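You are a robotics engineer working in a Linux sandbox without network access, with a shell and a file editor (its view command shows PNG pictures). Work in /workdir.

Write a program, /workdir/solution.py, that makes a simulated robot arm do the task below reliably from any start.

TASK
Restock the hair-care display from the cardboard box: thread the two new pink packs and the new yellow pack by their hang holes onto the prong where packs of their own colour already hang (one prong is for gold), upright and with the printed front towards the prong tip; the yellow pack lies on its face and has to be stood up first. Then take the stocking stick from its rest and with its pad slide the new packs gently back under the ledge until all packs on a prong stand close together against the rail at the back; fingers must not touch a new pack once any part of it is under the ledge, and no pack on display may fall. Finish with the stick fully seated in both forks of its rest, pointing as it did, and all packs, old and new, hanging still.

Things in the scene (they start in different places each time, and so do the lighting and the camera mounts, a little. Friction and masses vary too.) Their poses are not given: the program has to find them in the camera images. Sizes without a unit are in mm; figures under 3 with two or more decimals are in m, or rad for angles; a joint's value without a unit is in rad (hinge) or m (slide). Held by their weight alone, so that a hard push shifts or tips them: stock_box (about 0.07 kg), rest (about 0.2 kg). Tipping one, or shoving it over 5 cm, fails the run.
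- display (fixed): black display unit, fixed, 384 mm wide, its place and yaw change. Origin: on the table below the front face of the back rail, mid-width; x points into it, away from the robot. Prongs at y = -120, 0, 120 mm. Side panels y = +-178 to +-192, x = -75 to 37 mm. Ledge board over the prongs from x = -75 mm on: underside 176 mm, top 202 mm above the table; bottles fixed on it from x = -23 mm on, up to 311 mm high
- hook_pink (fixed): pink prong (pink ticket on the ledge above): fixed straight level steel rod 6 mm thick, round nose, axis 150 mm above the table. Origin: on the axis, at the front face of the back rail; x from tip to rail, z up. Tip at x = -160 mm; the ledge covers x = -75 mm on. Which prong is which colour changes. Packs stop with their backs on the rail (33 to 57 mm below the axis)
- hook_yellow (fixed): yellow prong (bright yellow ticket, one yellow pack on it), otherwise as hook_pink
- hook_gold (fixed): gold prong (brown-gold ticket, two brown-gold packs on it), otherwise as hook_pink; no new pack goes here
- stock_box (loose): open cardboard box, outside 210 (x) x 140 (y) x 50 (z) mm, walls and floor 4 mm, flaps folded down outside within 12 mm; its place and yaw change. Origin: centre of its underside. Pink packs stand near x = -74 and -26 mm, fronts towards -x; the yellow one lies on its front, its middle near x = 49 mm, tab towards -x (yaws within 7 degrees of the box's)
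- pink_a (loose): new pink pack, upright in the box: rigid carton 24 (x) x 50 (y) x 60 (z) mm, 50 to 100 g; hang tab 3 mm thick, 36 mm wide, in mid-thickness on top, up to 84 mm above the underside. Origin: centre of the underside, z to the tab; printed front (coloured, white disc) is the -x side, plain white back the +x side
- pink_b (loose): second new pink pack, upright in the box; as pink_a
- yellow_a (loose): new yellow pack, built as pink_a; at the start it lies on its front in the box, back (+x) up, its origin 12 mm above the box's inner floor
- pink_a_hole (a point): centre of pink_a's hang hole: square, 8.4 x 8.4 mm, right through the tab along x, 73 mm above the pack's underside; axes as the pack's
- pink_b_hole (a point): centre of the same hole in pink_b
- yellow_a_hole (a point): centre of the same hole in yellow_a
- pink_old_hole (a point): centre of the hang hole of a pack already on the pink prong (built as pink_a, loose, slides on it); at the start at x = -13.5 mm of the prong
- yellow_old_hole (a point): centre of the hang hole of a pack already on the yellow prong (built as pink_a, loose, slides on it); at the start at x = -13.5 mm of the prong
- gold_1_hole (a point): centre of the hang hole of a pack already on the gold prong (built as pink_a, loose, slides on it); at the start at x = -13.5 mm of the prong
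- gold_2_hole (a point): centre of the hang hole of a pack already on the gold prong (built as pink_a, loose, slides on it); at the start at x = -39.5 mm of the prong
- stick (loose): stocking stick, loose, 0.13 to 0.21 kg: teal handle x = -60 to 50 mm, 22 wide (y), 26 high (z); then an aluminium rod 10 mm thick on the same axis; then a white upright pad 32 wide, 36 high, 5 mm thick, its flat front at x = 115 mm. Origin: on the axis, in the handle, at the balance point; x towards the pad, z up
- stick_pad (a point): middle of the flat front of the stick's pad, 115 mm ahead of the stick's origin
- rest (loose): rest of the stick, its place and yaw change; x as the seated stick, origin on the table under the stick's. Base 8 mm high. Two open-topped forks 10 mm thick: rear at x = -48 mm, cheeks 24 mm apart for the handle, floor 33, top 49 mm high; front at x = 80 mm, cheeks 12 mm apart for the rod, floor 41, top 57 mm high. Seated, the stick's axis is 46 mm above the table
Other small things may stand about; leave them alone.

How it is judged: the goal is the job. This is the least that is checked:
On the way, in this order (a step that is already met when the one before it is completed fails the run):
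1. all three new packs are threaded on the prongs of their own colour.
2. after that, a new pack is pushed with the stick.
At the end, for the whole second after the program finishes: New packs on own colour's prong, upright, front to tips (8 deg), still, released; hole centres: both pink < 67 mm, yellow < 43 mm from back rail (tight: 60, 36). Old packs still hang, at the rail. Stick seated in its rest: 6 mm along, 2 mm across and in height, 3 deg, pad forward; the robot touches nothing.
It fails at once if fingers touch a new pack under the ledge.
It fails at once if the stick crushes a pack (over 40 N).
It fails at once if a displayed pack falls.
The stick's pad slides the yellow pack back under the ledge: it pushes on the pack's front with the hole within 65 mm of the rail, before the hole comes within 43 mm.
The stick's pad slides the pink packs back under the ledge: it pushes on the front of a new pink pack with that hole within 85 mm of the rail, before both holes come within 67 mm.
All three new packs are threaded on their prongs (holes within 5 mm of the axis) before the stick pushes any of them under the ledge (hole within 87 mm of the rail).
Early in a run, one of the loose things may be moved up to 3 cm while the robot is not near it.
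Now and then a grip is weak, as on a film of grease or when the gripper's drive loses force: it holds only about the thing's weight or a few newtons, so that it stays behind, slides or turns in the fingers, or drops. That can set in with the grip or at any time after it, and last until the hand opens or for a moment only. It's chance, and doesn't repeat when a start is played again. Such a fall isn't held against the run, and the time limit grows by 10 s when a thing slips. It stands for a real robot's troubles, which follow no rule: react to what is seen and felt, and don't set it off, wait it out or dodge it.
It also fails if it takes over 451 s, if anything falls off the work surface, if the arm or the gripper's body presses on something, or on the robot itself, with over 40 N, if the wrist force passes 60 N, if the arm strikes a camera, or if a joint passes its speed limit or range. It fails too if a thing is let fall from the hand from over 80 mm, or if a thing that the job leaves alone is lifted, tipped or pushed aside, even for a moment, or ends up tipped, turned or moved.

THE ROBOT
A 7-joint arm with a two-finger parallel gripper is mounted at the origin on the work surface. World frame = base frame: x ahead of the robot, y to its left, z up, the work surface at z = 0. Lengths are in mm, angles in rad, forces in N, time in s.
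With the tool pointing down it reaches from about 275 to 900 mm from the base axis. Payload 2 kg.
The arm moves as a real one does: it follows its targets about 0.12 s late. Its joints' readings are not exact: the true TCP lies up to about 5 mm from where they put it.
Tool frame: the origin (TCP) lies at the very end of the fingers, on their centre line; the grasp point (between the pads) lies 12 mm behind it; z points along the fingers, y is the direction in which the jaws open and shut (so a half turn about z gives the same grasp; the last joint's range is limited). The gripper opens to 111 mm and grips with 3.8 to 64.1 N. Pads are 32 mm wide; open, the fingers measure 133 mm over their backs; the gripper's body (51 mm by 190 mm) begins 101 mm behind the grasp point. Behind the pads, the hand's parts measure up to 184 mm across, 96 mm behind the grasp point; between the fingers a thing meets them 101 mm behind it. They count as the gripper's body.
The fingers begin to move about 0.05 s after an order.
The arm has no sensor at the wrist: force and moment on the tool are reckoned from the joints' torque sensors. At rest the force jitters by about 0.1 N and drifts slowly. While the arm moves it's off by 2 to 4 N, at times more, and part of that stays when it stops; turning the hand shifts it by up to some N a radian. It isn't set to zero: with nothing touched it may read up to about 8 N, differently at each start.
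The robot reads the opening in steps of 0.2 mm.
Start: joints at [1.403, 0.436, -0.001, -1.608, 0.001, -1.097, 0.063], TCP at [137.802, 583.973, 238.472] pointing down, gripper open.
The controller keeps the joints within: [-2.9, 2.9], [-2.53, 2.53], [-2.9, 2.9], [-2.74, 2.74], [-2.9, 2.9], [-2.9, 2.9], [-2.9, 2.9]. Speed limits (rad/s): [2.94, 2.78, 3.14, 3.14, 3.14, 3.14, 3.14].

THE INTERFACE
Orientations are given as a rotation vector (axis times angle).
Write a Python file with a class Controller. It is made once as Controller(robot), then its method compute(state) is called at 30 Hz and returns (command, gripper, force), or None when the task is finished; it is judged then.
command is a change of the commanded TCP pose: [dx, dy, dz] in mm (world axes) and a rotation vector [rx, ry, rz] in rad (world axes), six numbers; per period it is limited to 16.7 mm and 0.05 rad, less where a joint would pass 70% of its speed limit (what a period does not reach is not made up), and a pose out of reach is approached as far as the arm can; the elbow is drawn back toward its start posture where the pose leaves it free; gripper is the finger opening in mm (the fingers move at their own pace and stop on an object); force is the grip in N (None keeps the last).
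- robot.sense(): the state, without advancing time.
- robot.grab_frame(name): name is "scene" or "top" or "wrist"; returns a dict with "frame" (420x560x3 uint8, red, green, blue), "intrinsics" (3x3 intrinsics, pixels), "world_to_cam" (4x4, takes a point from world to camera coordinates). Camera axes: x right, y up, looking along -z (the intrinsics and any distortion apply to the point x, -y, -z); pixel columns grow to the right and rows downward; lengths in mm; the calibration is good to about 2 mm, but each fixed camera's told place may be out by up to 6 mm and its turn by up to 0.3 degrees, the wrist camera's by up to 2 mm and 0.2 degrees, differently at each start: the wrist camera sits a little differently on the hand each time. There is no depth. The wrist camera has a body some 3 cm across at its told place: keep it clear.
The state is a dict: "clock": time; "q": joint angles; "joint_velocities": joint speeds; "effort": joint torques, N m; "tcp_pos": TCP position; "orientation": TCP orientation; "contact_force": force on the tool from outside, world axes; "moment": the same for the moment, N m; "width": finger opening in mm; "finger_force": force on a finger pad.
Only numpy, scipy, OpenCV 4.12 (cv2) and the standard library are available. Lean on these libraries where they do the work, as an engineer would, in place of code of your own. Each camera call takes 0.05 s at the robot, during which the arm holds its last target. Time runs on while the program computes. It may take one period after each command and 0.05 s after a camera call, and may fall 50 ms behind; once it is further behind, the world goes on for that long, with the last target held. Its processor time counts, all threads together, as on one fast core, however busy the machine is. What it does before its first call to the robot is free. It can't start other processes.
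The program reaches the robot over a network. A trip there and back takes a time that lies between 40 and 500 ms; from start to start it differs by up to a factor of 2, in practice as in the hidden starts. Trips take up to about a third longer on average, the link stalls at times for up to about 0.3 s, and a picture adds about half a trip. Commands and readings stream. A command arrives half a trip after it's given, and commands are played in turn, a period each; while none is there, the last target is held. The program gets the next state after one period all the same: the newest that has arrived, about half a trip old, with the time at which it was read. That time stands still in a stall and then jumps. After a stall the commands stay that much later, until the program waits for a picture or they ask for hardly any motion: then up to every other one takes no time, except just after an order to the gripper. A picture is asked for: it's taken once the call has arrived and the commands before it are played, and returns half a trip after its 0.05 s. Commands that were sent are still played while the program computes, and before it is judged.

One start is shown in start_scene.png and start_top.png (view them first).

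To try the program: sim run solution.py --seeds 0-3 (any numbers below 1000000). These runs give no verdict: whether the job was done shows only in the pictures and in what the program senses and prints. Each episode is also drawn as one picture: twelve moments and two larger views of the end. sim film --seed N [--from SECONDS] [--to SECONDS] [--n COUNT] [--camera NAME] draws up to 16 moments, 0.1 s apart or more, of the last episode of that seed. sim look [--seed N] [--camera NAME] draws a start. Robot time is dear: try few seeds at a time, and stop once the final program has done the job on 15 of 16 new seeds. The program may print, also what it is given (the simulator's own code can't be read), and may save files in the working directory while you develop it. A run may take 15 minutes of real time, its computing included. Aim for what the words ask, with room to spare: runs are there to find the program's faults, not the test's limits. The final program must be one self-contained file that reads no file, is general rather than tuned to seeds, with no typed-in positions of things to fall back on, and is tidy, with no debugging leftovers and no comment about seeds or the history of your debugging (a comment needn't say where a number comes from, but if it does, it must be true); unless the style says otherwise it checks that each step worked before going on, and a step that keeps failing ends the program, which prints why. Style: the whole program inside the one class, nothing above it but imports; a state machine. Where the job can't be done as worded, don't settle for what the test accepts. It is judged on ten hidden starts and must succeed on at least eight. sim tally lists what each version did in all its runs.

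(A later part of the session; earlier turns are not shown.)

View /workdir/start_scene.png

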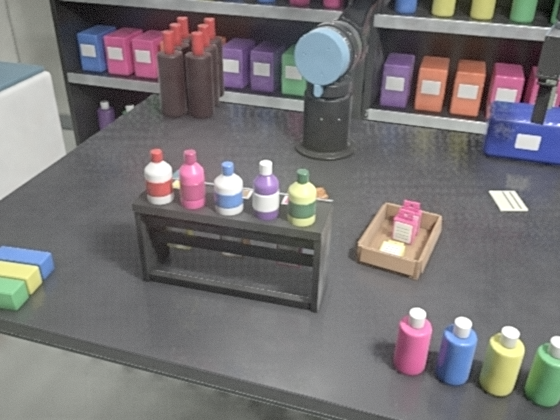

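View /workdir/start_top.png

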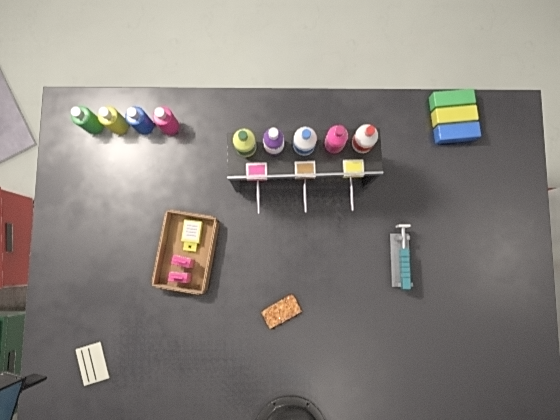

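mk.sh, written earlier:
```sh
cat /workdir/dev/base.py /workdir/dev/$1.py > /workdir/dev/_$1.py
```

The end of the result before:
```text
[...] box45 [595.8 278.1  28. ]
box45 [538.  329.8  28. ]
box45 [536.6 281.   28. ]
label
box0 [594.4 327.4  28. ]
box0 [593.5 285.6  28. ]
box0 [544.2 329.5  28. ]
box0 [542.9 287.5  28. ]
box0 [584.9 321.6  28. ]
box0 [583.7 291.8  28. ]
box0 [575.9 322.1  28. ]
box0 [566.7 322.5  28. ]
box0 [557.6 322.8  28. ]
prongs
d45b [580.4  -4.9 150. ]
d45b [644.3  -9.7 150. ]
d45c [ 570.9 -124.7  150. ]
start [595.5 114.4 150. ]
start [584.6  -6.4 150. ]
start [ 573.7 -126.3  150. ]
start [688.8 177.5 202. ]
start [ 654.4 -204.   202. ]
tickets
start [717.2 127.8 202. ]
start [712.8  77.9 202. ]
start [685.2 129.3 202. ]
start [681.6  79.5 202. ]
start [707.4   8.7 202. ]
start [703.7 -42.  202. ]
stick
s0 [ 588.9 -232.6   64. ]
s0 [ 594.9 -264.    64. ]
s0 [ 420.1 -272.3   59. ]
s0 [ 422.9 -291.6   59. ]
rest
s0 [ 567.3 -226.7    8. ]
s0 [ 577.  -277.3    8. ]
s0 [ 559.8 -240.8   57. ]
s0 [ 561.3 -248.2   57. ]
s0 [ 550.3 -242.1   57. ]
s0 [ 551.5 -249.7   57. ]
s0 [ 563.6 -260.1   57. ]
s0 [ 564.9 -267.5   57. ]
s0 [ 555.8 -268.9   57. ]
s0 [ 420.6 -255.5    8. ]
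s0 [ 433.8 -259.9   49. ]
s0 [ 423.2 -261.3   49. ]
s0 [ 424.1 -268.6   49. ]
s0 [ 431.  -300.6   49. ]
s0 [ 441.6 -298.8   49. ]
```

```bash
cd /workdir; cat > dev/p2.py <<'E'
class Controller(Base):
    name='p2'
    def main(s):
        yield from s.pic('start',('top',))
        s.w=80
        yield from s.move([434,317,150],s.ori(0,0),v=400); yield from s.pic('bA')
        yield from s.move([434,317,95]); yield from s.pic('bB')
        yield from s.move([434,357,95]); yield from s.pic('bL')
        yield from s.move([434,317,95]); yield from s.pic('bB2')
        yield from s.move([434,277,95]); yield from s.pic('bR')
        yield from s.move([434,317,95]); yield from s.pic('bB3')
        yield from s.move([474,317,95]); yield from s.pic('bF')
        yield from s.move([434,317,95]); yield from s.pic('bB4')
        yield from s.move([434,317,33],v=100); yield from s.pic('g0')
        s.w=40; s.f=25
        yield from s.wait(.6); yield from s.pic('g1'); print(s.st['finger_force'])
        yield from s.move([434,317,110],v=100); yield from s.pic('g2')
        R=s.ori(-5,0); a=np.array([np.cos(-.087),np.sin(-.087),0]); b=np.array([-a[1],a[0],0]); z=np.array([0,0,1.])
        tip=np.array([578,-5,105.])
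        yield from s.move(tip-60*a+130*b,R); yield from s.pic('pG')
        for tag,d in [('p0',-30*a),('pL',-30*a+40*b),('p1',-30*a),('pR',-30*a-40*b),('p2',-30*a),('pU',-30*a+50*z),('pUF',20*a+90*z),('pUFL',20*a+90*z+60*b),('pUFR',20*a+90*z-60*b),('p3',-40*a+90*z),('p4',-30*a),('p5',-18*a)]:
            yield from s.move(tip+d); yield from s.pic(tag)
        yield from s.move(tip-120*a); yield from s.move([450,-80,105]);yield from s.move([450,-80,29.5],v=60)
        s.w=80; yield from s.wait(.6); yield from s.pic('put')
        yield from s.move([450,-80,110]); yield from s.pic('put2',('wrist','top'))
        R=s.ori(10,0); c=np.array([480.,-269,0]); a=np.array([np.cos(.175),np.sin(.175),0]); b=np.array([-a[1],a[0],0])
        s.w=60
        for tag,d in [('s0',100*z),('sL',100*z+45*b),('sR',100*z-45*b),('s1',75*z),('s2',36*z)]:
            yield from s.move(c+d,R); yield from s.pic(tag)
        s.w=10; s.f=30
        yield from s.wait(.6); yield from s.pic('s3')
        for tag,d in [('s4',70*z),('s5',70*z+45*b),('s6',70*z-45*b),('s7',70*z)]:
            yield from s.move(c+d,R,v=100); yield from s.pic(tag)
        yield from s.move(c+37*z,v=30); yield from s.pic('s8')
E
sh dev/mk.sh p2; sim run dev/_p2.py --seeds 0;  python3 dev/mont.py p2; python3 -c "
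import cv2
m=cv2.imread('m_wrist.png');cv2.imwrite('m1.png',m[:1680]);cv2.imwrite('m2.png',m[1680:3360]);cv2.imwrite('m3.png',m[3360:])"
```

View /workdir/m1.png

View /workdir/m2.png

View /workdir/m3.png

```text
seed 0: ran (69.98 s, 0.07 s of it while the program computed)
  peaks (forces smoothed over 0.04 s; joint_speed as a share of its limit): {'wrist_N': 21.93, 'joint_speed': 0.22}
  printed:
    start 0.8 [ 1.4   0.44 -0.   -1.61  0.   -1.1   0.06] err [ 0.01  0.04 -0.01] [ 0.   -0.    0.01] F [ 2.17  2.15 -3.96] 110.97999999999999
    bA 4.9 [ 0.86  0.48 -0.22 -1.82  0.13 -0.85  0.58] err [0.22 0.46 0.8 ] [ 0.02 -0.09 -0.01] F [ 4.05  0.13 -4.69] 80.013
    bB 6.3 [ 0.82  0.55 -0.16 -1.87  0.12 -0.73  0.59] err [0.23 0.5  0.78] [ 0.01 -0.09 -0.01] F [ 5.75 -1.61 -5.45] 80.013
    bL 7.6 [ 0.84  0.57 -0.12 -1.82  0.09 -0.76  0.67] err [0.15 0.23 0.73] [-0.02 -0.06 -0.02] F [ 4.94 -0.33 -5.43] 80.013
    bB2 8.9 [ 0.78  0.54 -0.11 -1.88  0.08 -0.73  0.63] err [-0.15  0.94  0.42] [-0.02 -0.07  0.07] F [ 4.94 -1.71 -3.28] 80.013
    bR 10.2 [ 0.72  0.5  -0.11 -1.94  0.08 -0.7   0.57] err [0.21 1.26 0.66] [ 0.01 -0.1   0.07] F [ 5.23 -3.68 -3.99] 80.013
    bB3 11.4 [ 0.77  0.53 -0.09 -1.89  0.06 -0.72  0.64] err [0.21 0.3  0.7 ] [-0.01 -0.08 -0.02] F [ 3.77 -0.85 -4.93] 80.013
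    bF 12.7 [ 0.7   0.57 -0.06 -1.81  0.05 -0.76  0.61] err [-0.46  1.21  0.77] [-0.   -0.07  0.1 ] F [ 5.16 -1.06 -4.89] 80.013
    bB4 14.0 [ 0.75  0.53 -0.07 -1.89  0.05 -0.72  0.66] err [ 0.73 -0.17  0.53] [-0.02 -0.09 -0.11] F [ 3.29 -0.95 -3.98] 80.013
    g0 16.1 [ 0.74  0.62 -0.06 -1.93  0.06 -0.59  0.65] err [0.11 0.51 0.76] [ 0.01 -0.08 -0.01] F [ 4.43 -2.44 -3.38] 80.013
    g1 17.7 [ 0.74  0.62 -0.05 -1.93  0.05 -0.59  0.65] err [0.24 0.6  0.72] [ 0.   -0.09  0.  ] F [ 2.45 -2.28  2.83] 49.941
    24.9984472990036
    g2 20.0 [ 0.75  0.5  -0.06 -1.89  0.04 -0.75  0.66] err [0.21 0.57 0.76] [-0.   -0.1   0.01] F [ 5.58 -1.14 -7.05] 49.941
    pG 22.6 [ 0.37  0.52 -0.07 -1.87  0.05 -0.75  0.35] err [0.44 0.6  0.46] [-0.01 -0.07  0.01] F [ 5.15  0.27 -5.63] 49.941
    p0 24.7 [ 0.11  0.52 -0.06 -1.86  0.05 -0.76  0.11] err [0.24 0.63 0.53] [-0.01 -0.08  0.02] F [ 4.73 -2.02 -6.11] 49.941
    pL 26.0 [ 0.18  0.53 -0.06 -1.85  0.04 -0.76  0.19] err [ 0.43 -0.34  0.83] [-0.03 -0.1  -0.08] F [ 5.66 -1.22 -4.09] 49.941
    p1 27.4 [ 0.11  0.52 -0.06 -1.86  0.04 -0.76  0.12] err [0.17 1.14 0.73] [-0.   -0.09  0.06] F [ 4.96 -3.17 -6.28] 49.941
    pR 28.8 [ 0.04  0.52 -0.06 -1.87  0.04 -0.75  0.04] err [0.19 1.29 0.73] [ 0.01 -0.09  0.06] F [ 5.44 -1.94 -5.31] 49.941
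    p2 30.1 [ 0.1   0.52 -0.05 -1.87  0.04 -0.76  0.12] err [0.2  0.17 0.7 ] [-0.   -0.09 -0.04] F [ 5.37 -0.63 -6.12] 49.941
    pU 31.4 [ 0.11  0.45 -0.05 -1.82  0.03 -0.86  0.13] err [-0.03  0.62 -0.25] [-0.03  0.    0.02] F [ 5.71 -2.2  -4.02] 49.941
    pUF 33.0 [ 0.07  0.48 -0.03 -1.66  0.01 -1.    0.13] err [0.09 0.49 0.31] [-0.01 -0.05  0.  ] F [ 4.45 -1.   -5.05] 49.941
    pUFL 34.4 [ 0.16  0.49 -0.01 -1.64  0.   -1.01  0.24] err [ 0.2  -0.02  0.8 ] [-0.   -0.09 -0.05] F [ 4.68 -1.17 -4.91] 49.941
    pUFR 36.3 [-0.03  0.48 -0.03 -1.66  0.01 -1.    0.03] err [0.28 1.23 0.72] [ 0.01 -0.1   0.06] F [ 4.63 -2.78 -4.71] 49.941
    p3 37.9 [ 0.1   0.39 -0.04 -1.81  0.02 -0.94  0.14] err [ 0.23 -0.26  0.44] [-0.02 -0.07 -0.09] F [ 5.91 -3.45 -3.57] 49.941
    p4 39.5 [ 0.09  0.52 -0.04 -1.87  0.03 -0.75  0.13] err [0.37 0.73 1.48] [ 0.02 -0.17  0.02] F [ 4.75 -0.71 -5.72] 49.941
    p5 40.8 [ 0.09  0.53 -0.03 -1.84  0.03 -0.77  0.13] err [0.32 0.2  0.71] [-0.01 -0.1  -0.03] F [ 4.41 -0.43 -5.87] 49.941
    put 46.1 [-0.03  0.55 -0.08 -2.12  0.1  -0.47 -0.1 ] err [0.17 0.49 0.7 ] [-0.01 -0.09  0.  ] F [ 4.67 -2.35 -4.86] 80.013
    put2 48.0 [-0.    0.4  -0.11 -2.07  0.07 -0.67 -0.07] err [0.23 0.49 0.71] [-0.01 -0.09 -0.  ] F [ 4.85 -0.74 -4.25] 80.013
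    s0 50.5 [-0.42  0.52 -0.03 -1.87  0.02 -0.75 -0.64] err [0.19 0.57 0.71] [ 0.01 -0.08  0.02] F [ 5.66 -0.41 -4.63] 59.964999999999996
    sL 51.9 [-0.34  0.49 -0.04 -1.94  0.03 -0.71 -0.58] err [-0.12 -0.2   0.72] [ 0.01 -0.09 -0.09] F [ 5.76  1.11 -4.6 ] 59.964999999999996
    sR 53.5 [-0.48  0.56 -0.03 -1.79  0.02 -0.78 -0.7 ] err [0.6  1.16 0.87] [ 0.   -0.1   0.08] F [ 5.61 -0.25 -4.49] 59.964999999999996
    s1 54.8 [-0.41  0.56 -0.04 -1.88  0.03 -0.69 -0.65] err [-0.12 -0.07  0.78] [ 0.01 -0.09 -0.07] F [ 5.48  0.51 -2.62] 59.964999999999996
    s2 56.1 [-0.42  0.62 -0.04 -1.9   0.04 -0.61 -0.65] err [0.58 0.49 1.61] [-0.01 -0.18  0.01] F [ 4.46 -1.07 -4.86] 59.964999999999996
    s3 57.6 [-0.41  0.63 -0.04 -1.9   0.04 -0.61 -0.65] err [0.2  0.39 0.69] [ 0.  -0.1 -0. ] F [ 4.38 -1.31 -4.13] 21.838
    s4 59.2 [-0.41  0.57 -0.04 -1.88  0.04 -0.68 -0.65] err [0.15 0.51 0.64] [ 0.02 -0.08 -0.  ] F [ 5.9   0.69 -6.5 ] 21.838
    s5 61.0 [-0.33  0.54 -0.06 -1.95  0.05 -0.65 -0.59] err [0.34 0.32 0.96] [-0.   -0.12 -0.02] F [ 5.76 -1.33 -6.66] 21.838
    s6 63.7 [-0.48  0.61 -0.03 -1.81  0.03 -0.72 -0.71] err [0.13 0.51 0.68] [ 0.01 -0.08  0.01] F [ 3.77  0.73 -6.23] 21.838
    s7 65.5 [-0.41  0.57 -0.04 -1.88  0.04 -0.68 -0.65] err [0.28 0.58 0.69] [ 0.01 -0.09  0.01] F [ 5.15 -1.42 -5.7 ] 21.838
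    s8 68.5 [-0.41  0.63 -0.04 -1.9   0.04 -0.62 -0.66] err [0.2  0.58 0.6 ] [ 0.03 -0.09  0.  ] F [ 5.99 -0.69 -3.97] 21.838
seed 0 drawn, picture: /workdir/pics/film_3_0.png
1 run
```

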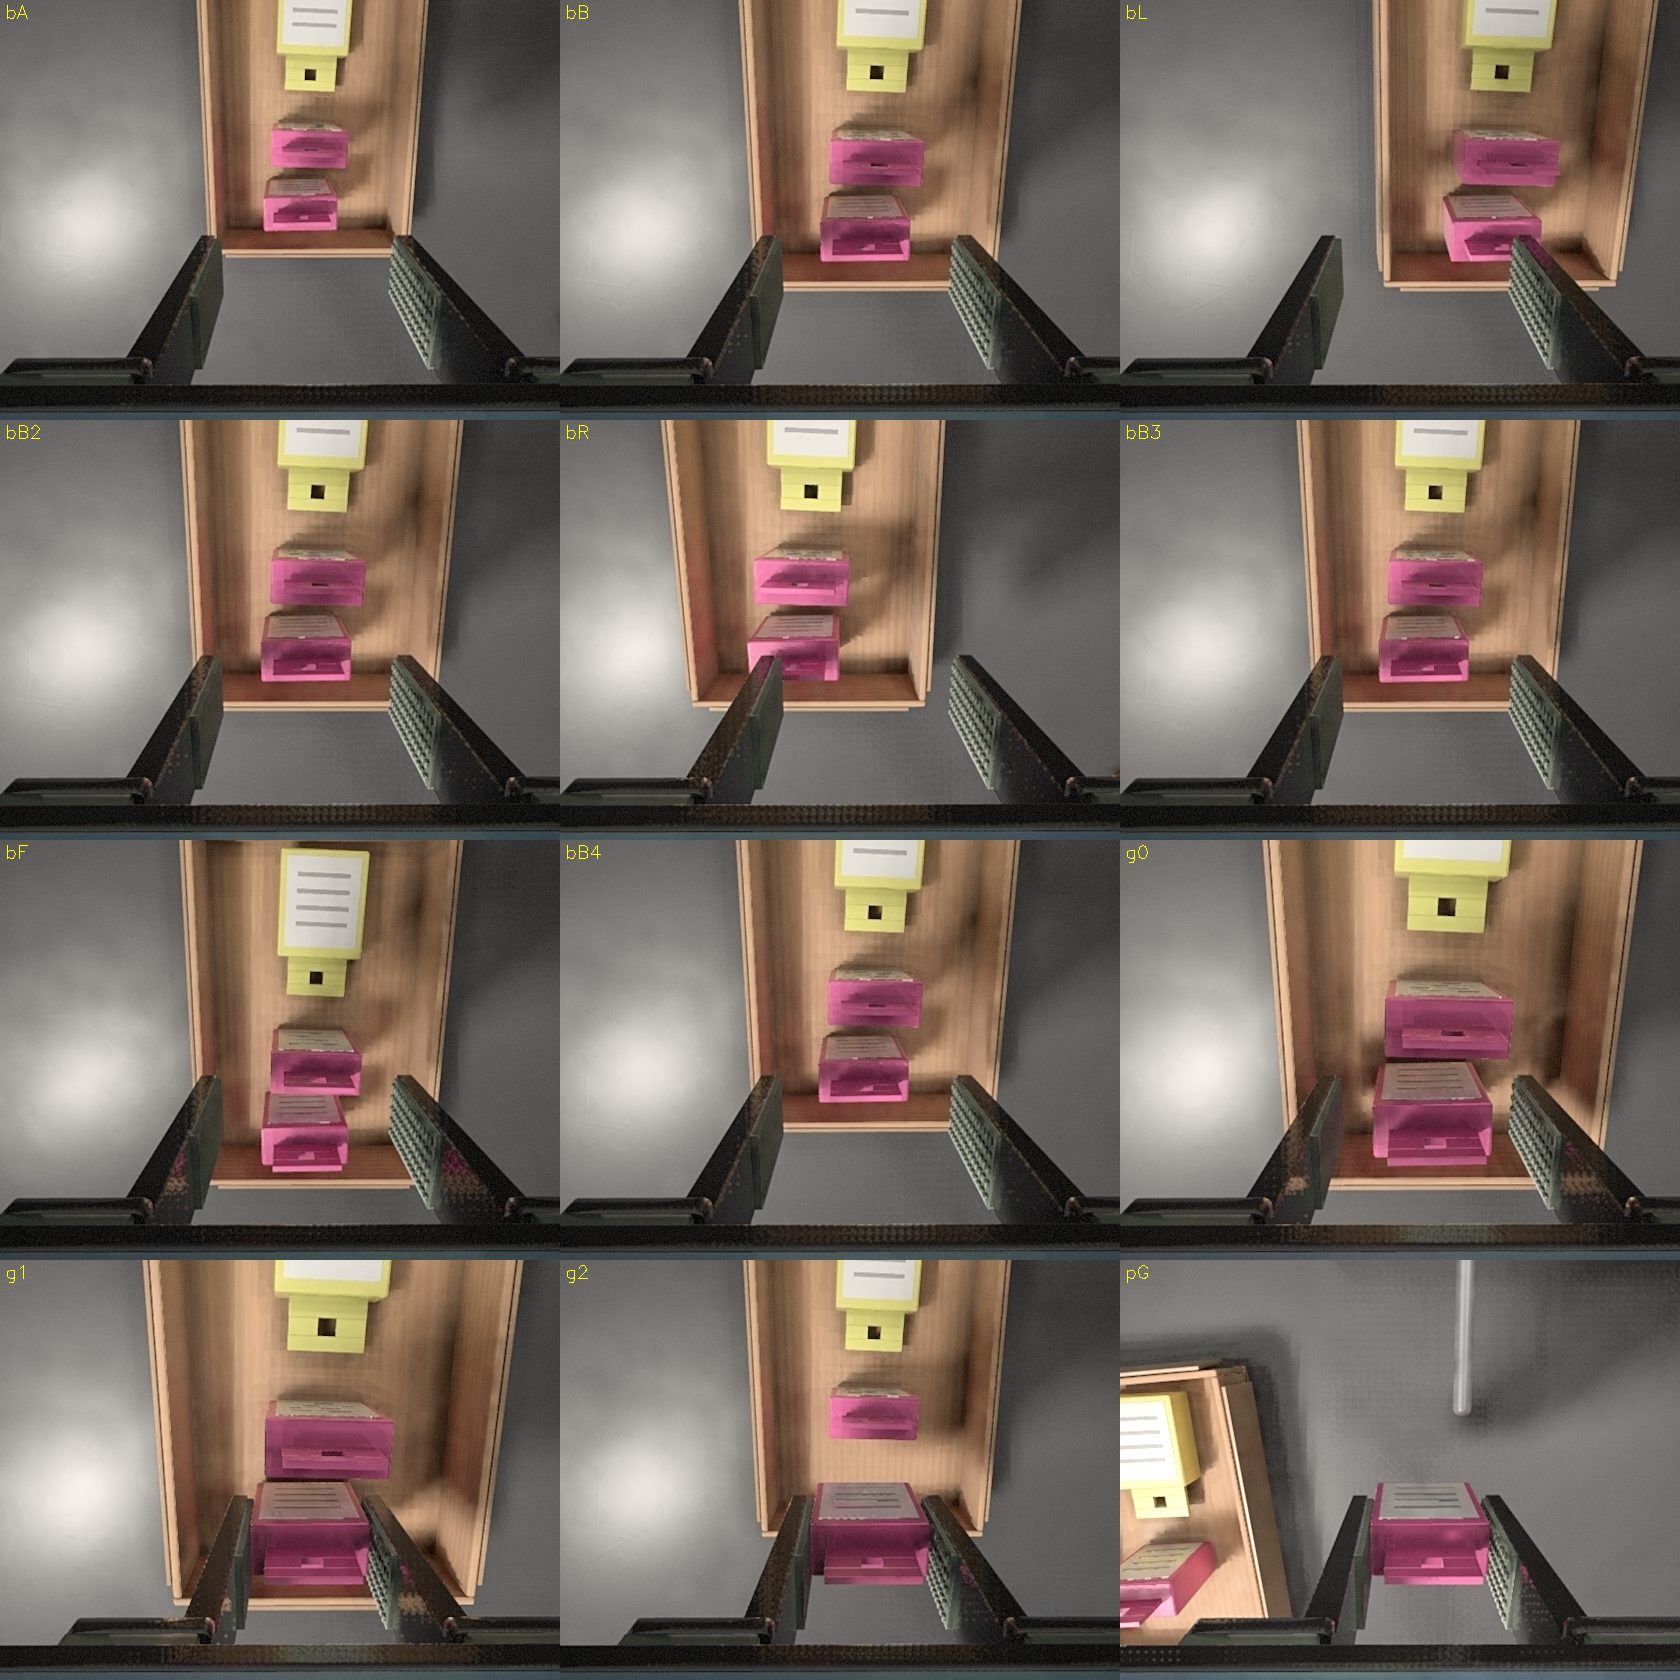

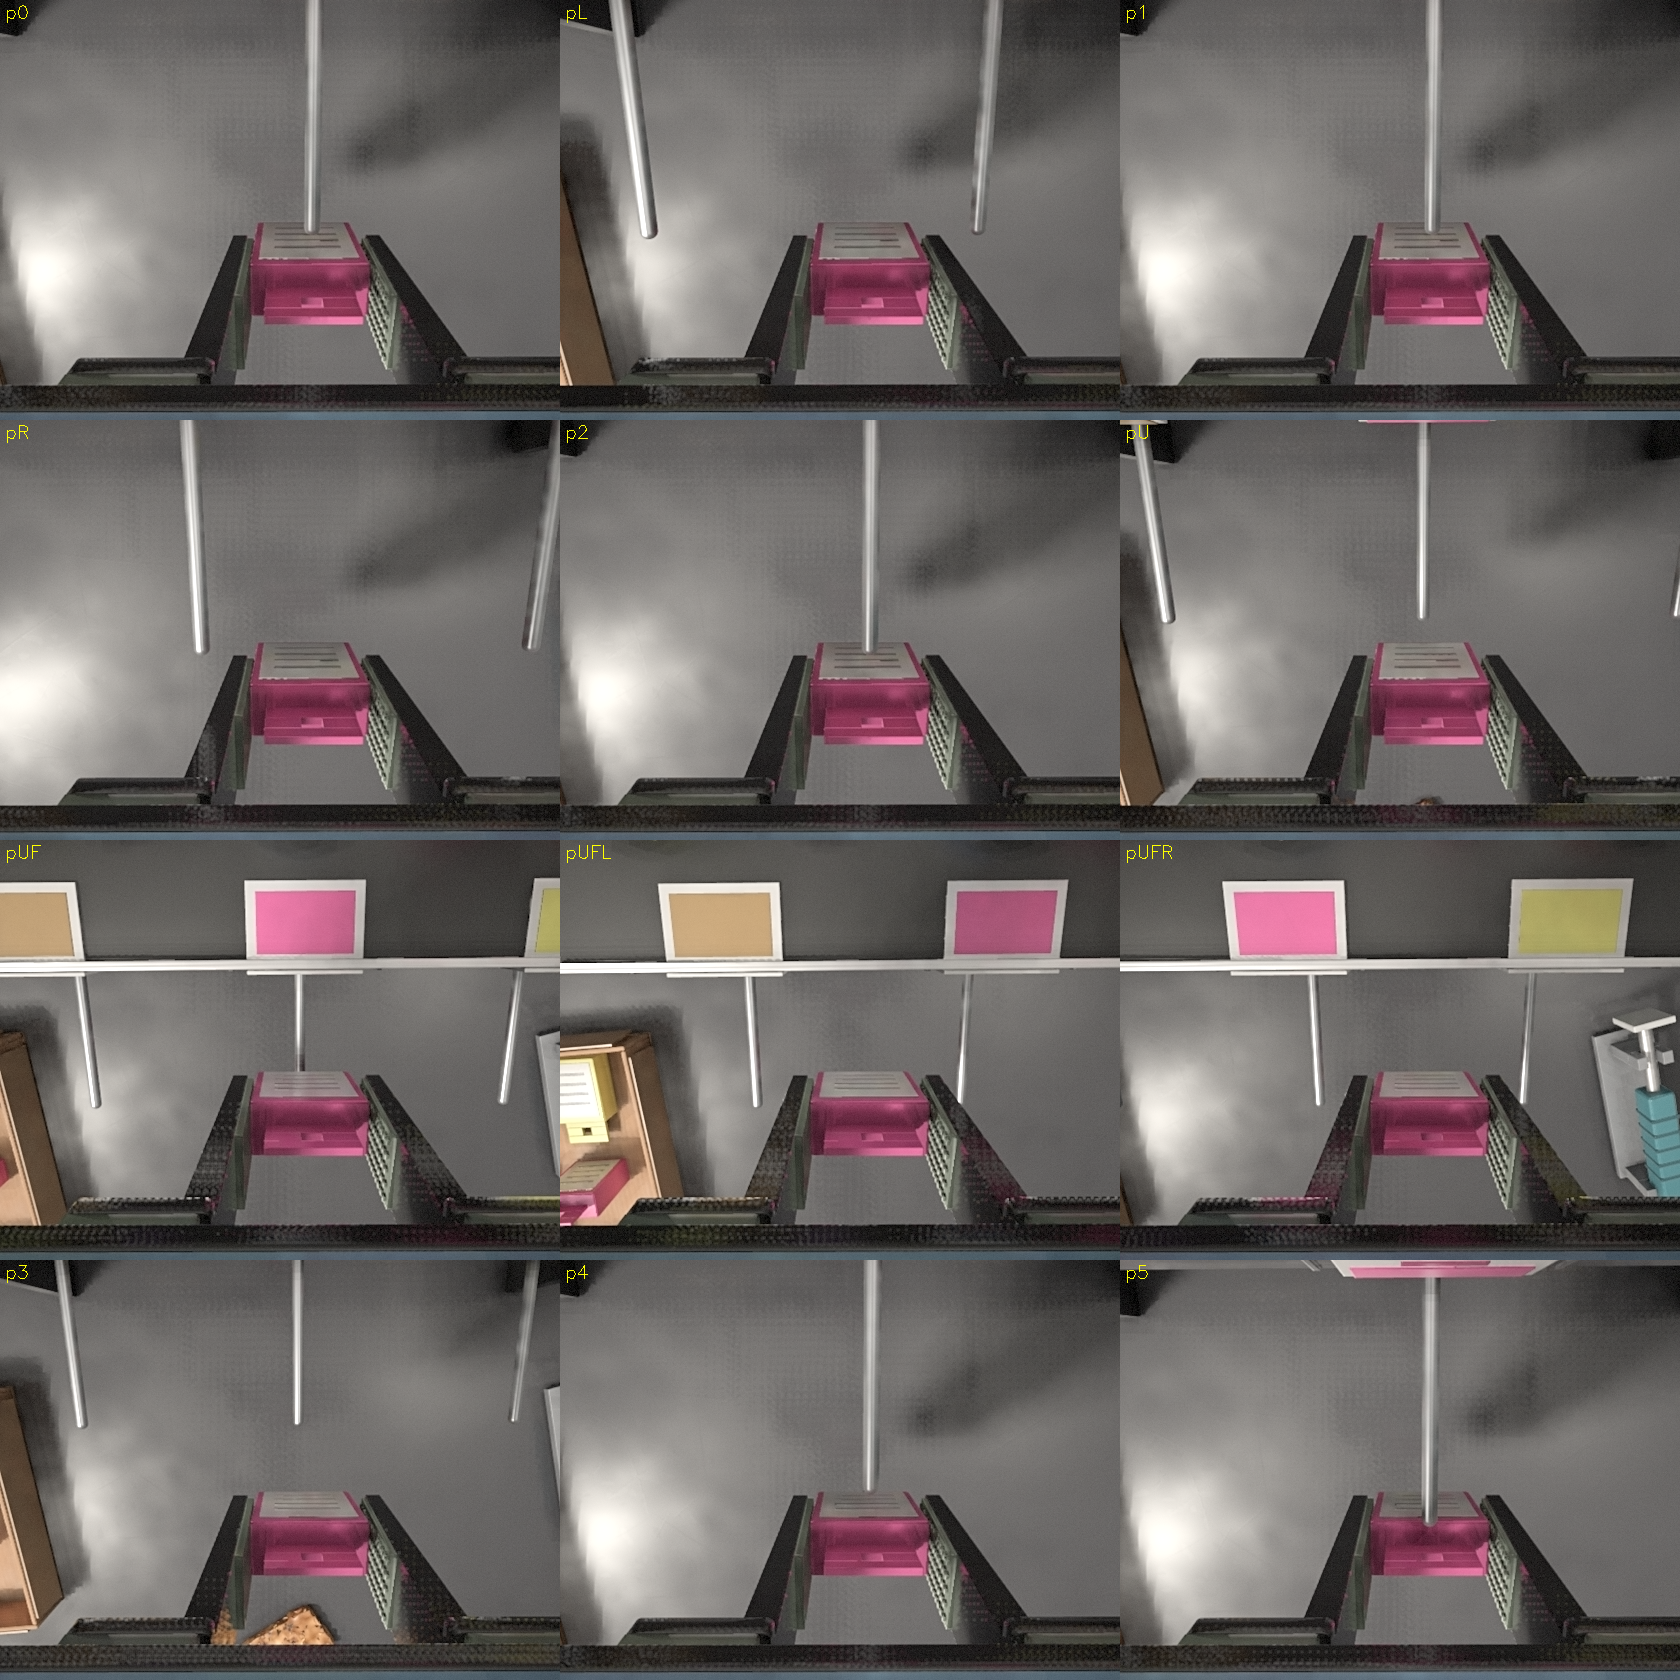

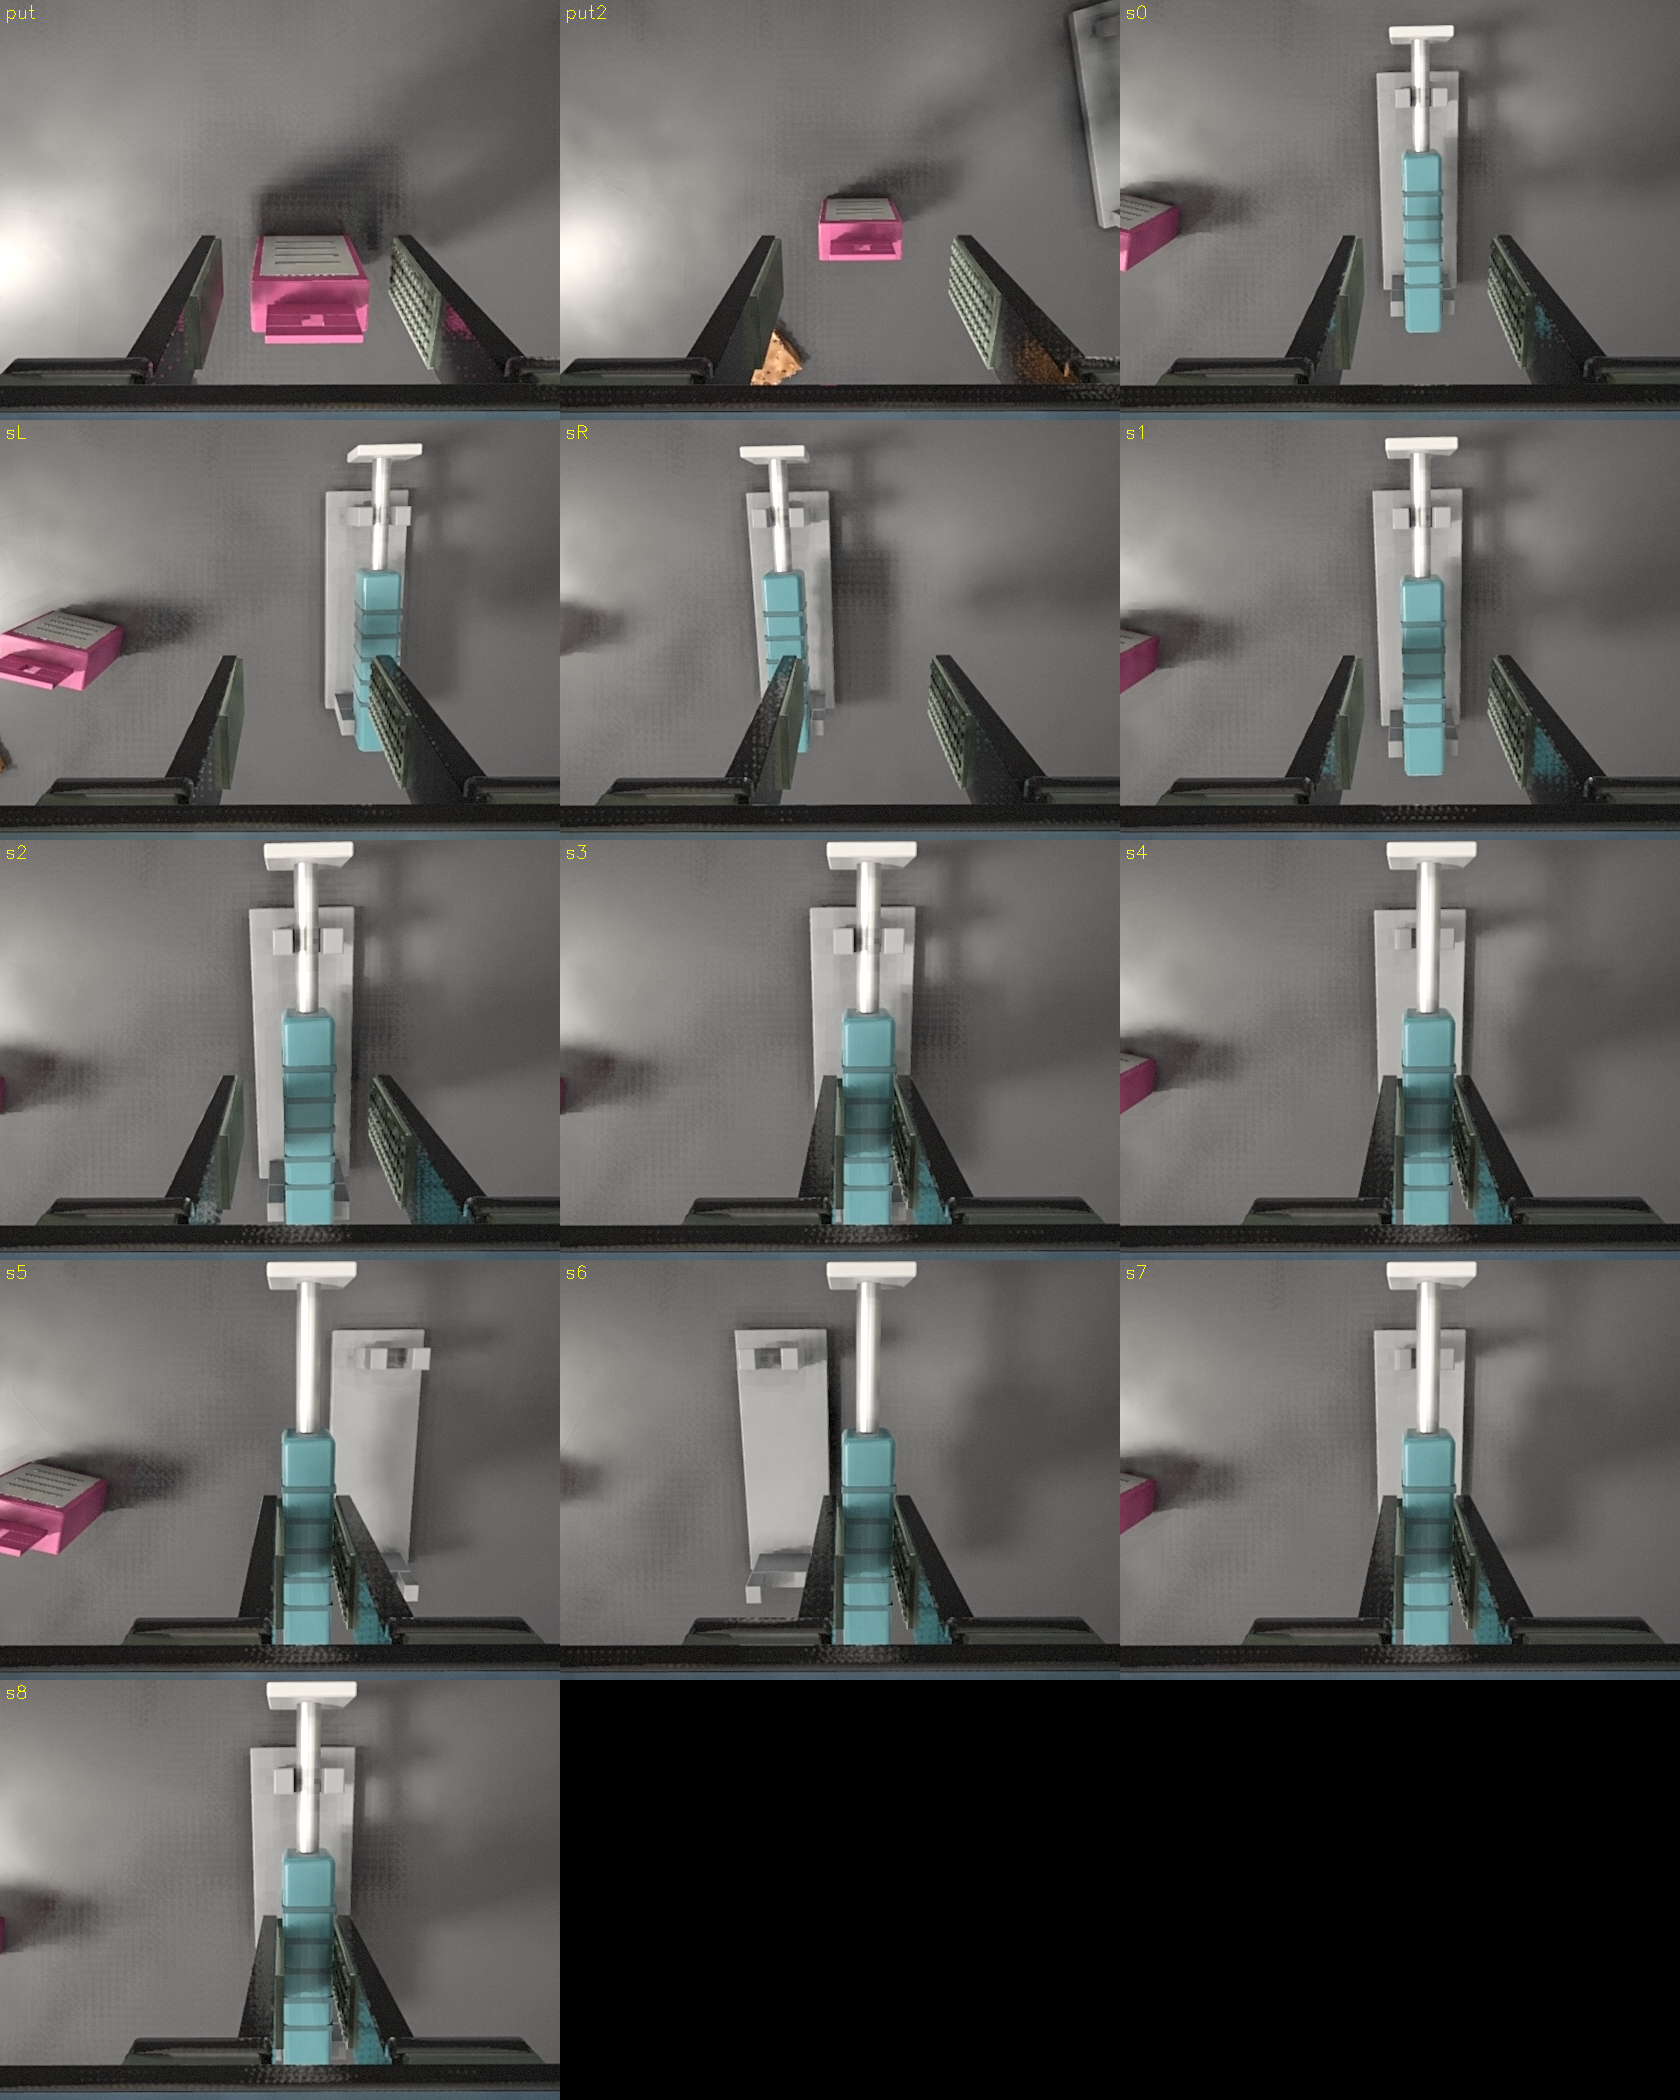

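```bash
cd /workdir; cat > dev/a1.py <<'E'
import pickle,sys,cv2,numpy as np
np.set_printoptions(precision=2,suppress=True,linewidth=220)
log,pics=pickle.load(open('log/p2.pkl','rb'))
D={(p[0]):p[2] for p in pics if p[1]=='wrist'}
def hit(f,u,v,z):
    K=f['intrinsics'];T=np.linalg.inv(f['world_to_cam'])
    d=T[:3,:3]@np.array([(u-K[0,2])/K[0,0],-(v-K[1,2])/K[1,1],-1]);return T[:3,3]+d*(z-T[2,3])/d[2]
def proj(f,p):
    c=f['world_to_cam']@np.r_[p,1];K=f['intrinsics'];return np.array([K[0,0]*c[0]/-c[2]+K[0,2],K[1,1]*c[1]/c[2]+K[1,2]])
p0=hit(D['bB'],317,72,17.5)
for t in 'bA bB bL bB2 bR bB3 bF bB4 g0 g1 g2'.split():
    f=D[t];u,v=np.round(proj(f,p0)).astype(int)
    g=f['frame'][v-13:v+14,u-13:u+14,1].astype(float); w=np.clip((170-g)/70,0,1)
    yy,xx=np.mgrid[v-13:v+14,u-13:u+14]; print(t,hit(f,(w*xx).sum()/w.sum(),(w*yy).sum()/w.sum(),17.5))
# straightness
g=D['pUF']['frame'].astype(float).mean(2)
xs=np.arange(10,550,30);ys=[]
for x in xs:
    p=g[108:128,x-8:x+8].mean(1);d=np.diff(p);i=d.argmax();ys.append(108.5+i+.5*(d[i-1]-d[i+1])/(d[i-1]-2*d[i]+d[i+1]))
print(np.array(ys)-np.polyval(np.polyfit(xs,ys,1),xs))
for t,x,y in [('p0',313,100),('p0',312,200),('pL',425,120),('pL',421,190),('pL',80,170),('pR',197,150),('pR',540,150),('p3',522,110)]:
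    print(t,D[t]['frame'][y-2:y+3,x-16:x+17].mean((0,2)).astype(int))
T=np.array([l[0]['clock'] for l in log]);P=np.array([l[0]['tcp_pos'] for l in log]);C=np.array([l[1] for l in log])+[.2,.55,.72];F=np.array([l[0]['contact_force'] for l in log])
for i in np.where(((T>39.3)&(T<41.5))|((T>65.3)&(T<68.6)))[0][::2]: print(round(T[i],2),C[i],P[i],F[i])
E
python3 dev/a1.py
```

```text
bA [525.25 309.31  17.5 ]
bB [525.52 309.06  17.5 ]
bL [525.68 308.18  17.5 ]
bB2 [525.5  309.01  17.5 ]
bR [525.43 308.94  17.5 ]
bB3 [525.51 308.91  17.5 ]
bF [525.29 308.21  17.5 ]
bB4 [525.49 308.95  17.5 ]
g0 [525.81 308.55  17.5 ]
g1 [525.82 308.54  17.5 ]
g2 [525.49 309.1   17.5 ]
[ 0.7   0.86  0.89  0.43  0.64  0.05  0.42  0.65  1.14 -4.61 -4.28 -4.22  1.04  0.92  1.24  1.48  1.16  1.48]
p0 [113 114 113 113 113 115 114 113 114 124 133 156 177 195 201 187 170 178 181 159 137 131 127 116 109 111 115 116 115 114 114 115 116]
p0 [113 114 112 111 110 111 112 113 125 137 132 133 169 214 220 184 137 130 134 112  93  94  87  83  96 116 117 114 114 111 113 113 114]
pL [ 77  75  79  77  76  76  77  92 114 115 119 124 140 159 170 171 160 151 161 168 147 125 116 116 111  97  72  75  77  75  75  73  73]
pL [118 119 118 118 118 118 113 102 102 107 113 127 174 206 193 161 141 143 149 131 113 108 111 112 116 118 119 118 117 118 117 116 118]
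pL [144 144 146 145 146 144 142 158 185 210 248 255 255 255 242 208 213 211 190 154 123 108  95  85  80  74 100 140 145 142 141 140 139]
pR [127 128 128 128 127 127 122 136 163 174 199 237 255 255 231 203 215 206 169 159 141 113  99  96  98 115 122 119 117 118 120 121 120]
pR [107 107 109 109 108 109 106  94  75  84  90  96 104 116 139 170 182 165 143 143 155 163 157 134 119 115 117 111  94  94  97 100  99]
p3 [105 104 102 104 103 103 102  98  92  95 100 113 137 145 130 140 150 131 110 108 103 100 101 101 102 103  99 102  99 100  99  96  97]
39.52 [548.31  -1.84 105.72] [548.48  -1.66 106.48] [ 4.75 -0.71 -5.72]
39.59 [549.01  -1.9  105.72] [548.43  -1.67 106.24] [ 5.03 -0.66 -5.65]
39.65 [552.11  -2.17 105.72] [548.35  -1.71 106.  ] [ 4.71 -0.52 -5.39]
39.71 [556.47  -2.55 105.72] [548.32  -1.72 105.85] [ 4.94 -0.56 -5.3 ]
39.79 [559.58  -2.83 105.72] [548.32  -1.69 105.74] [ 5.01 -0.42 -4.93]
39.85 [560.27  -2.89 105.72] [548.33  -1.8  105.71] [ 4.87 -0.36 -5.03]
39.92 [560.27  -2.89 105.72] [549.46  -1.92 105.88] [ 4.39 -0.34 -5.23]
39.99 [560.27  -2.89 105.72] [552.07  -1.97 106.25] [ 4.34 -0.1  -5.83]
40.04 [560.27  -2.89 105.72] [554.89  -2.3  106.36] [ 4.31 -0.32 -5.96]
40.12 [560.27  -2.89 105.72] [559.25  -2.89 105.91] [ 3.96 -0.74 -6.15]
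40.17 [560.27  -2.89 105.72] [560.39  -3.11 105.32] [ 4.49 -0.53 -5.55]
40.25 [560.27  -2.89 105.72] [560.3   -3.19 104.83] [ 3.88 -1.12 -6.06]
40.33 [560.27  -2.89 105.72] [560.1   -3.19 104.82] [ 4.25 -1.08 -5.59]
40.8 [560.27  -2.89 105.72] [560.39  -3.24 105.71] [ 4.41 -0.43 -5.87]
40.87 [559.68  -2.84 105.72] [560.35  -3.21 105.71] [ 4.27  0.03 -5.96]
40.93 [556.22  -2.53 105.72] [560.35  -3.27 105.72] [ 4.33 -0.3  -5.74]
41.0 [548.55  -1.86 105.72] [560.37  -3.11 105.71] [ 4.28 -0.27 -5.97]
41.07 [536.71  -0.83 105.72] [560.35  -3.02 105.7 ] [ 4.53 -0.45 -5.82]
41.12 [521.75   0.47 105.72] [560.4   -2.97 105.75] [ 4.4  -0.25 -5.82]
41.19 [505.32   1.91 105.72] [559.8   -2.74 105.74] [ 5.73 -0.73 -6.1 ]
41.26 [489.39   3.3  105.72] [557.09  -2.29 105.22] [ 7.45 -0.66 -5.36]
41.33 [475.81   4.48 105.72] [550.07  -1.71 104.68] [ 8.59 -1.05 -5.95]
41.4 [465.99   5.34 105.72] [539.63  -1.09 104.48] [ 8.09 -1.53 -5.48]
41.47 [460.49   5.82 105.72] [525.76  -0.04 104.58] [ 8.06 -1.07 -5.91]
65.49 [ 480.2  -268.45   70.72] [ 480.25 -268.44   70.71] [ 5.08 -1.4  -5.85]
65.57 [ 480.2  -268.45   70.69] [ 480.32 -268.46   70.74] [ 5.07 -1.45 -5.53]
65.57 [ 480.2  -268.45   70.57] [ 480.32 -268.46   70.74] [ 5.07 -1.45 -5.53]
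65.57 [ 480.2  -268.45   70.32] [ 480.32 -268.46   70.74] [ 5.07 -1.45 -5.53]
65.76 [ 480.2  -268.45   69.92] [ 480.29 -268.44   70.7 ] [ 5.41 -1.67 -5.62]
65.82 [ 480.2  -268.45   69.33] [ 480.31 -268.43   70.74] [ 5.15 -1.59 -5.79]
65.9 [ 480.2  -268.45   68.55] [ 480.35 -268.41   70.73] [ 5.17 -1.59 -5.7 ]
65.97 [ 480.2  -268.45   67.58] [ 480.26 -268.42   70.7 ] [ 5.11 -1.43 -5.67]
66.03 [ 480.2  -268.45   66.41] [ 480.19 -268.55   70.72] [ 5.27 -1.37 -5.85]
66.09 [ 480.2  -268.45   65.05] [ 480.22 -268.69   70.67] [ 5.43 -1.44 -5.75]
66.17 [ 480.2  -268.45   63.53] [ 480.37 -268.72   70.56] [ 5.23 -1.27 -5.63]
66.23 [ 480.2  -268.45   61.86] [ 480.42 -268.78   70.1 ] [ 5.32 -1.29 -5.09]
66.3 [ 480.2  -268.45   60.06] [ 480.39 -268.81   69.22] [ 5.31 -1.   -4.86]
66.34 [ 480.2  -268.45   58.17] [ 480.32 -268.78   68.5 ] [ 5.22 -0.64 -4.24]
66.42 [ 480.2  -268.45   56.21] [ 480.18 -268.74   66.83] [ 5.48 -0.89 -4.32]
66.49 [ 480.2  -268.45   54.22] [ 480.01 -268.81   65.33] [ 5.53 -0.55 -4.16]
66.56 [ 480.2  -268.45   52.23] [ 479.96 -268.85   63.81] [ 5.29 -0.77 -4.24]
66.63 [ 480.2  -268.45   50.27] [ 479.87 -268.93   61.91] [ 5.48 -0.76 -4.84]
66.69 [ 480.2  -268.45   48.38] [ 479.84 -268.99   60.36] [ 5.87 -1.08 -4.42]
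66.75 [ 480.2  -268.45   46.58] [ 479.81 -269.05   58.73] [ 5.58 -0.68 -4.46]
66.82 [ 480.2  -268.45   44.91] [ 479.8  -269.03   56.54] [ 5.4  -1.01 -4.69]
66.89 [ 480.2  -268.45   43.39] [ 479.89 -268.86   54.5 ] [ 5.85 -0.79 -4.65]
66.97 [ 480.2  -268.45   42.03] [ 480.03 -268.71   52.27] [ 5.89 -0.6  -5.23]
67.03 [ 480.2  -268.45   40.86] [ 480.07 -268.58   50.27] [ 5.79 -0.82 -4.86]
67.09 [ 480.2  -268.45   39.89] [ 480.09 -268.58   48.59] [ 5.68 -0.45 -4.76]
67.17 [ 480.2  -268.45   39.11] [ 480.09 -268.61   46.57] [ 6.43 -0.18 -5.04]
67.23 [ 480.2  -268.45   38.52] [ 480.09 -268.57   44.92] [ 6.42 -0.71 -4.06]
67.29 [ 480.2  -268.45   38.12] [ 480.15 -268.5    43.57] [ 6.16 -0.45 -4.06]
67.37 [ 480.2  -268.45   37.87] [ 480.1  -268.5    42.05] [ 5.88 -0.88 -3.93]
67.42 [ 480.2  -268.45   37.75] [ 480.08 -268.54   41.  ] [ 6.21 -0.48 -3.66]
67.49 [ 480.2  -268.45   37.72] [ 480.13 -268.52   40.02] [ 5.58 -0.1  -3.7 ]
67.57 [ 480.2  -268.45   37.72] [ 480.11 -268.55   39.14] [ 5.55 -0.9  -3.86]
67.63 [ 480.2  -268.45   37.72] [ 480.19 -268.53   38.54] [ 5.39 -0.33 -3.96]
67.7 [ 480.2  -268.45   37.72] [ 480.19 -268.51   38.15] [ 6.   -0.77 -4.12]
67.77 [ 480.2  -268.45   37.72] [ 480.2  -268.52   37.93] [ 5.75 -0.81 -3.99]
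67.83 [ 480.2  -268.45   37.72] [ 480.23 -268.5    37.79] [ 5.82 -0.75 -3.86]
67.9 [ 480.2  -268.45   37.72] [ 480.25 -268.48   37.78] [ 6.06 -0.66 -3.69]
67.97 [ 480.2  -268.45   37.72] [ 480.27 -268.52   37.76] [ 5.9  -0.9  -3.77]
68.03 [ 480.2  -268.45   37.72] [ 480.27 -268.49   37.76] [ 5.82 -0.96 -4.03]
```

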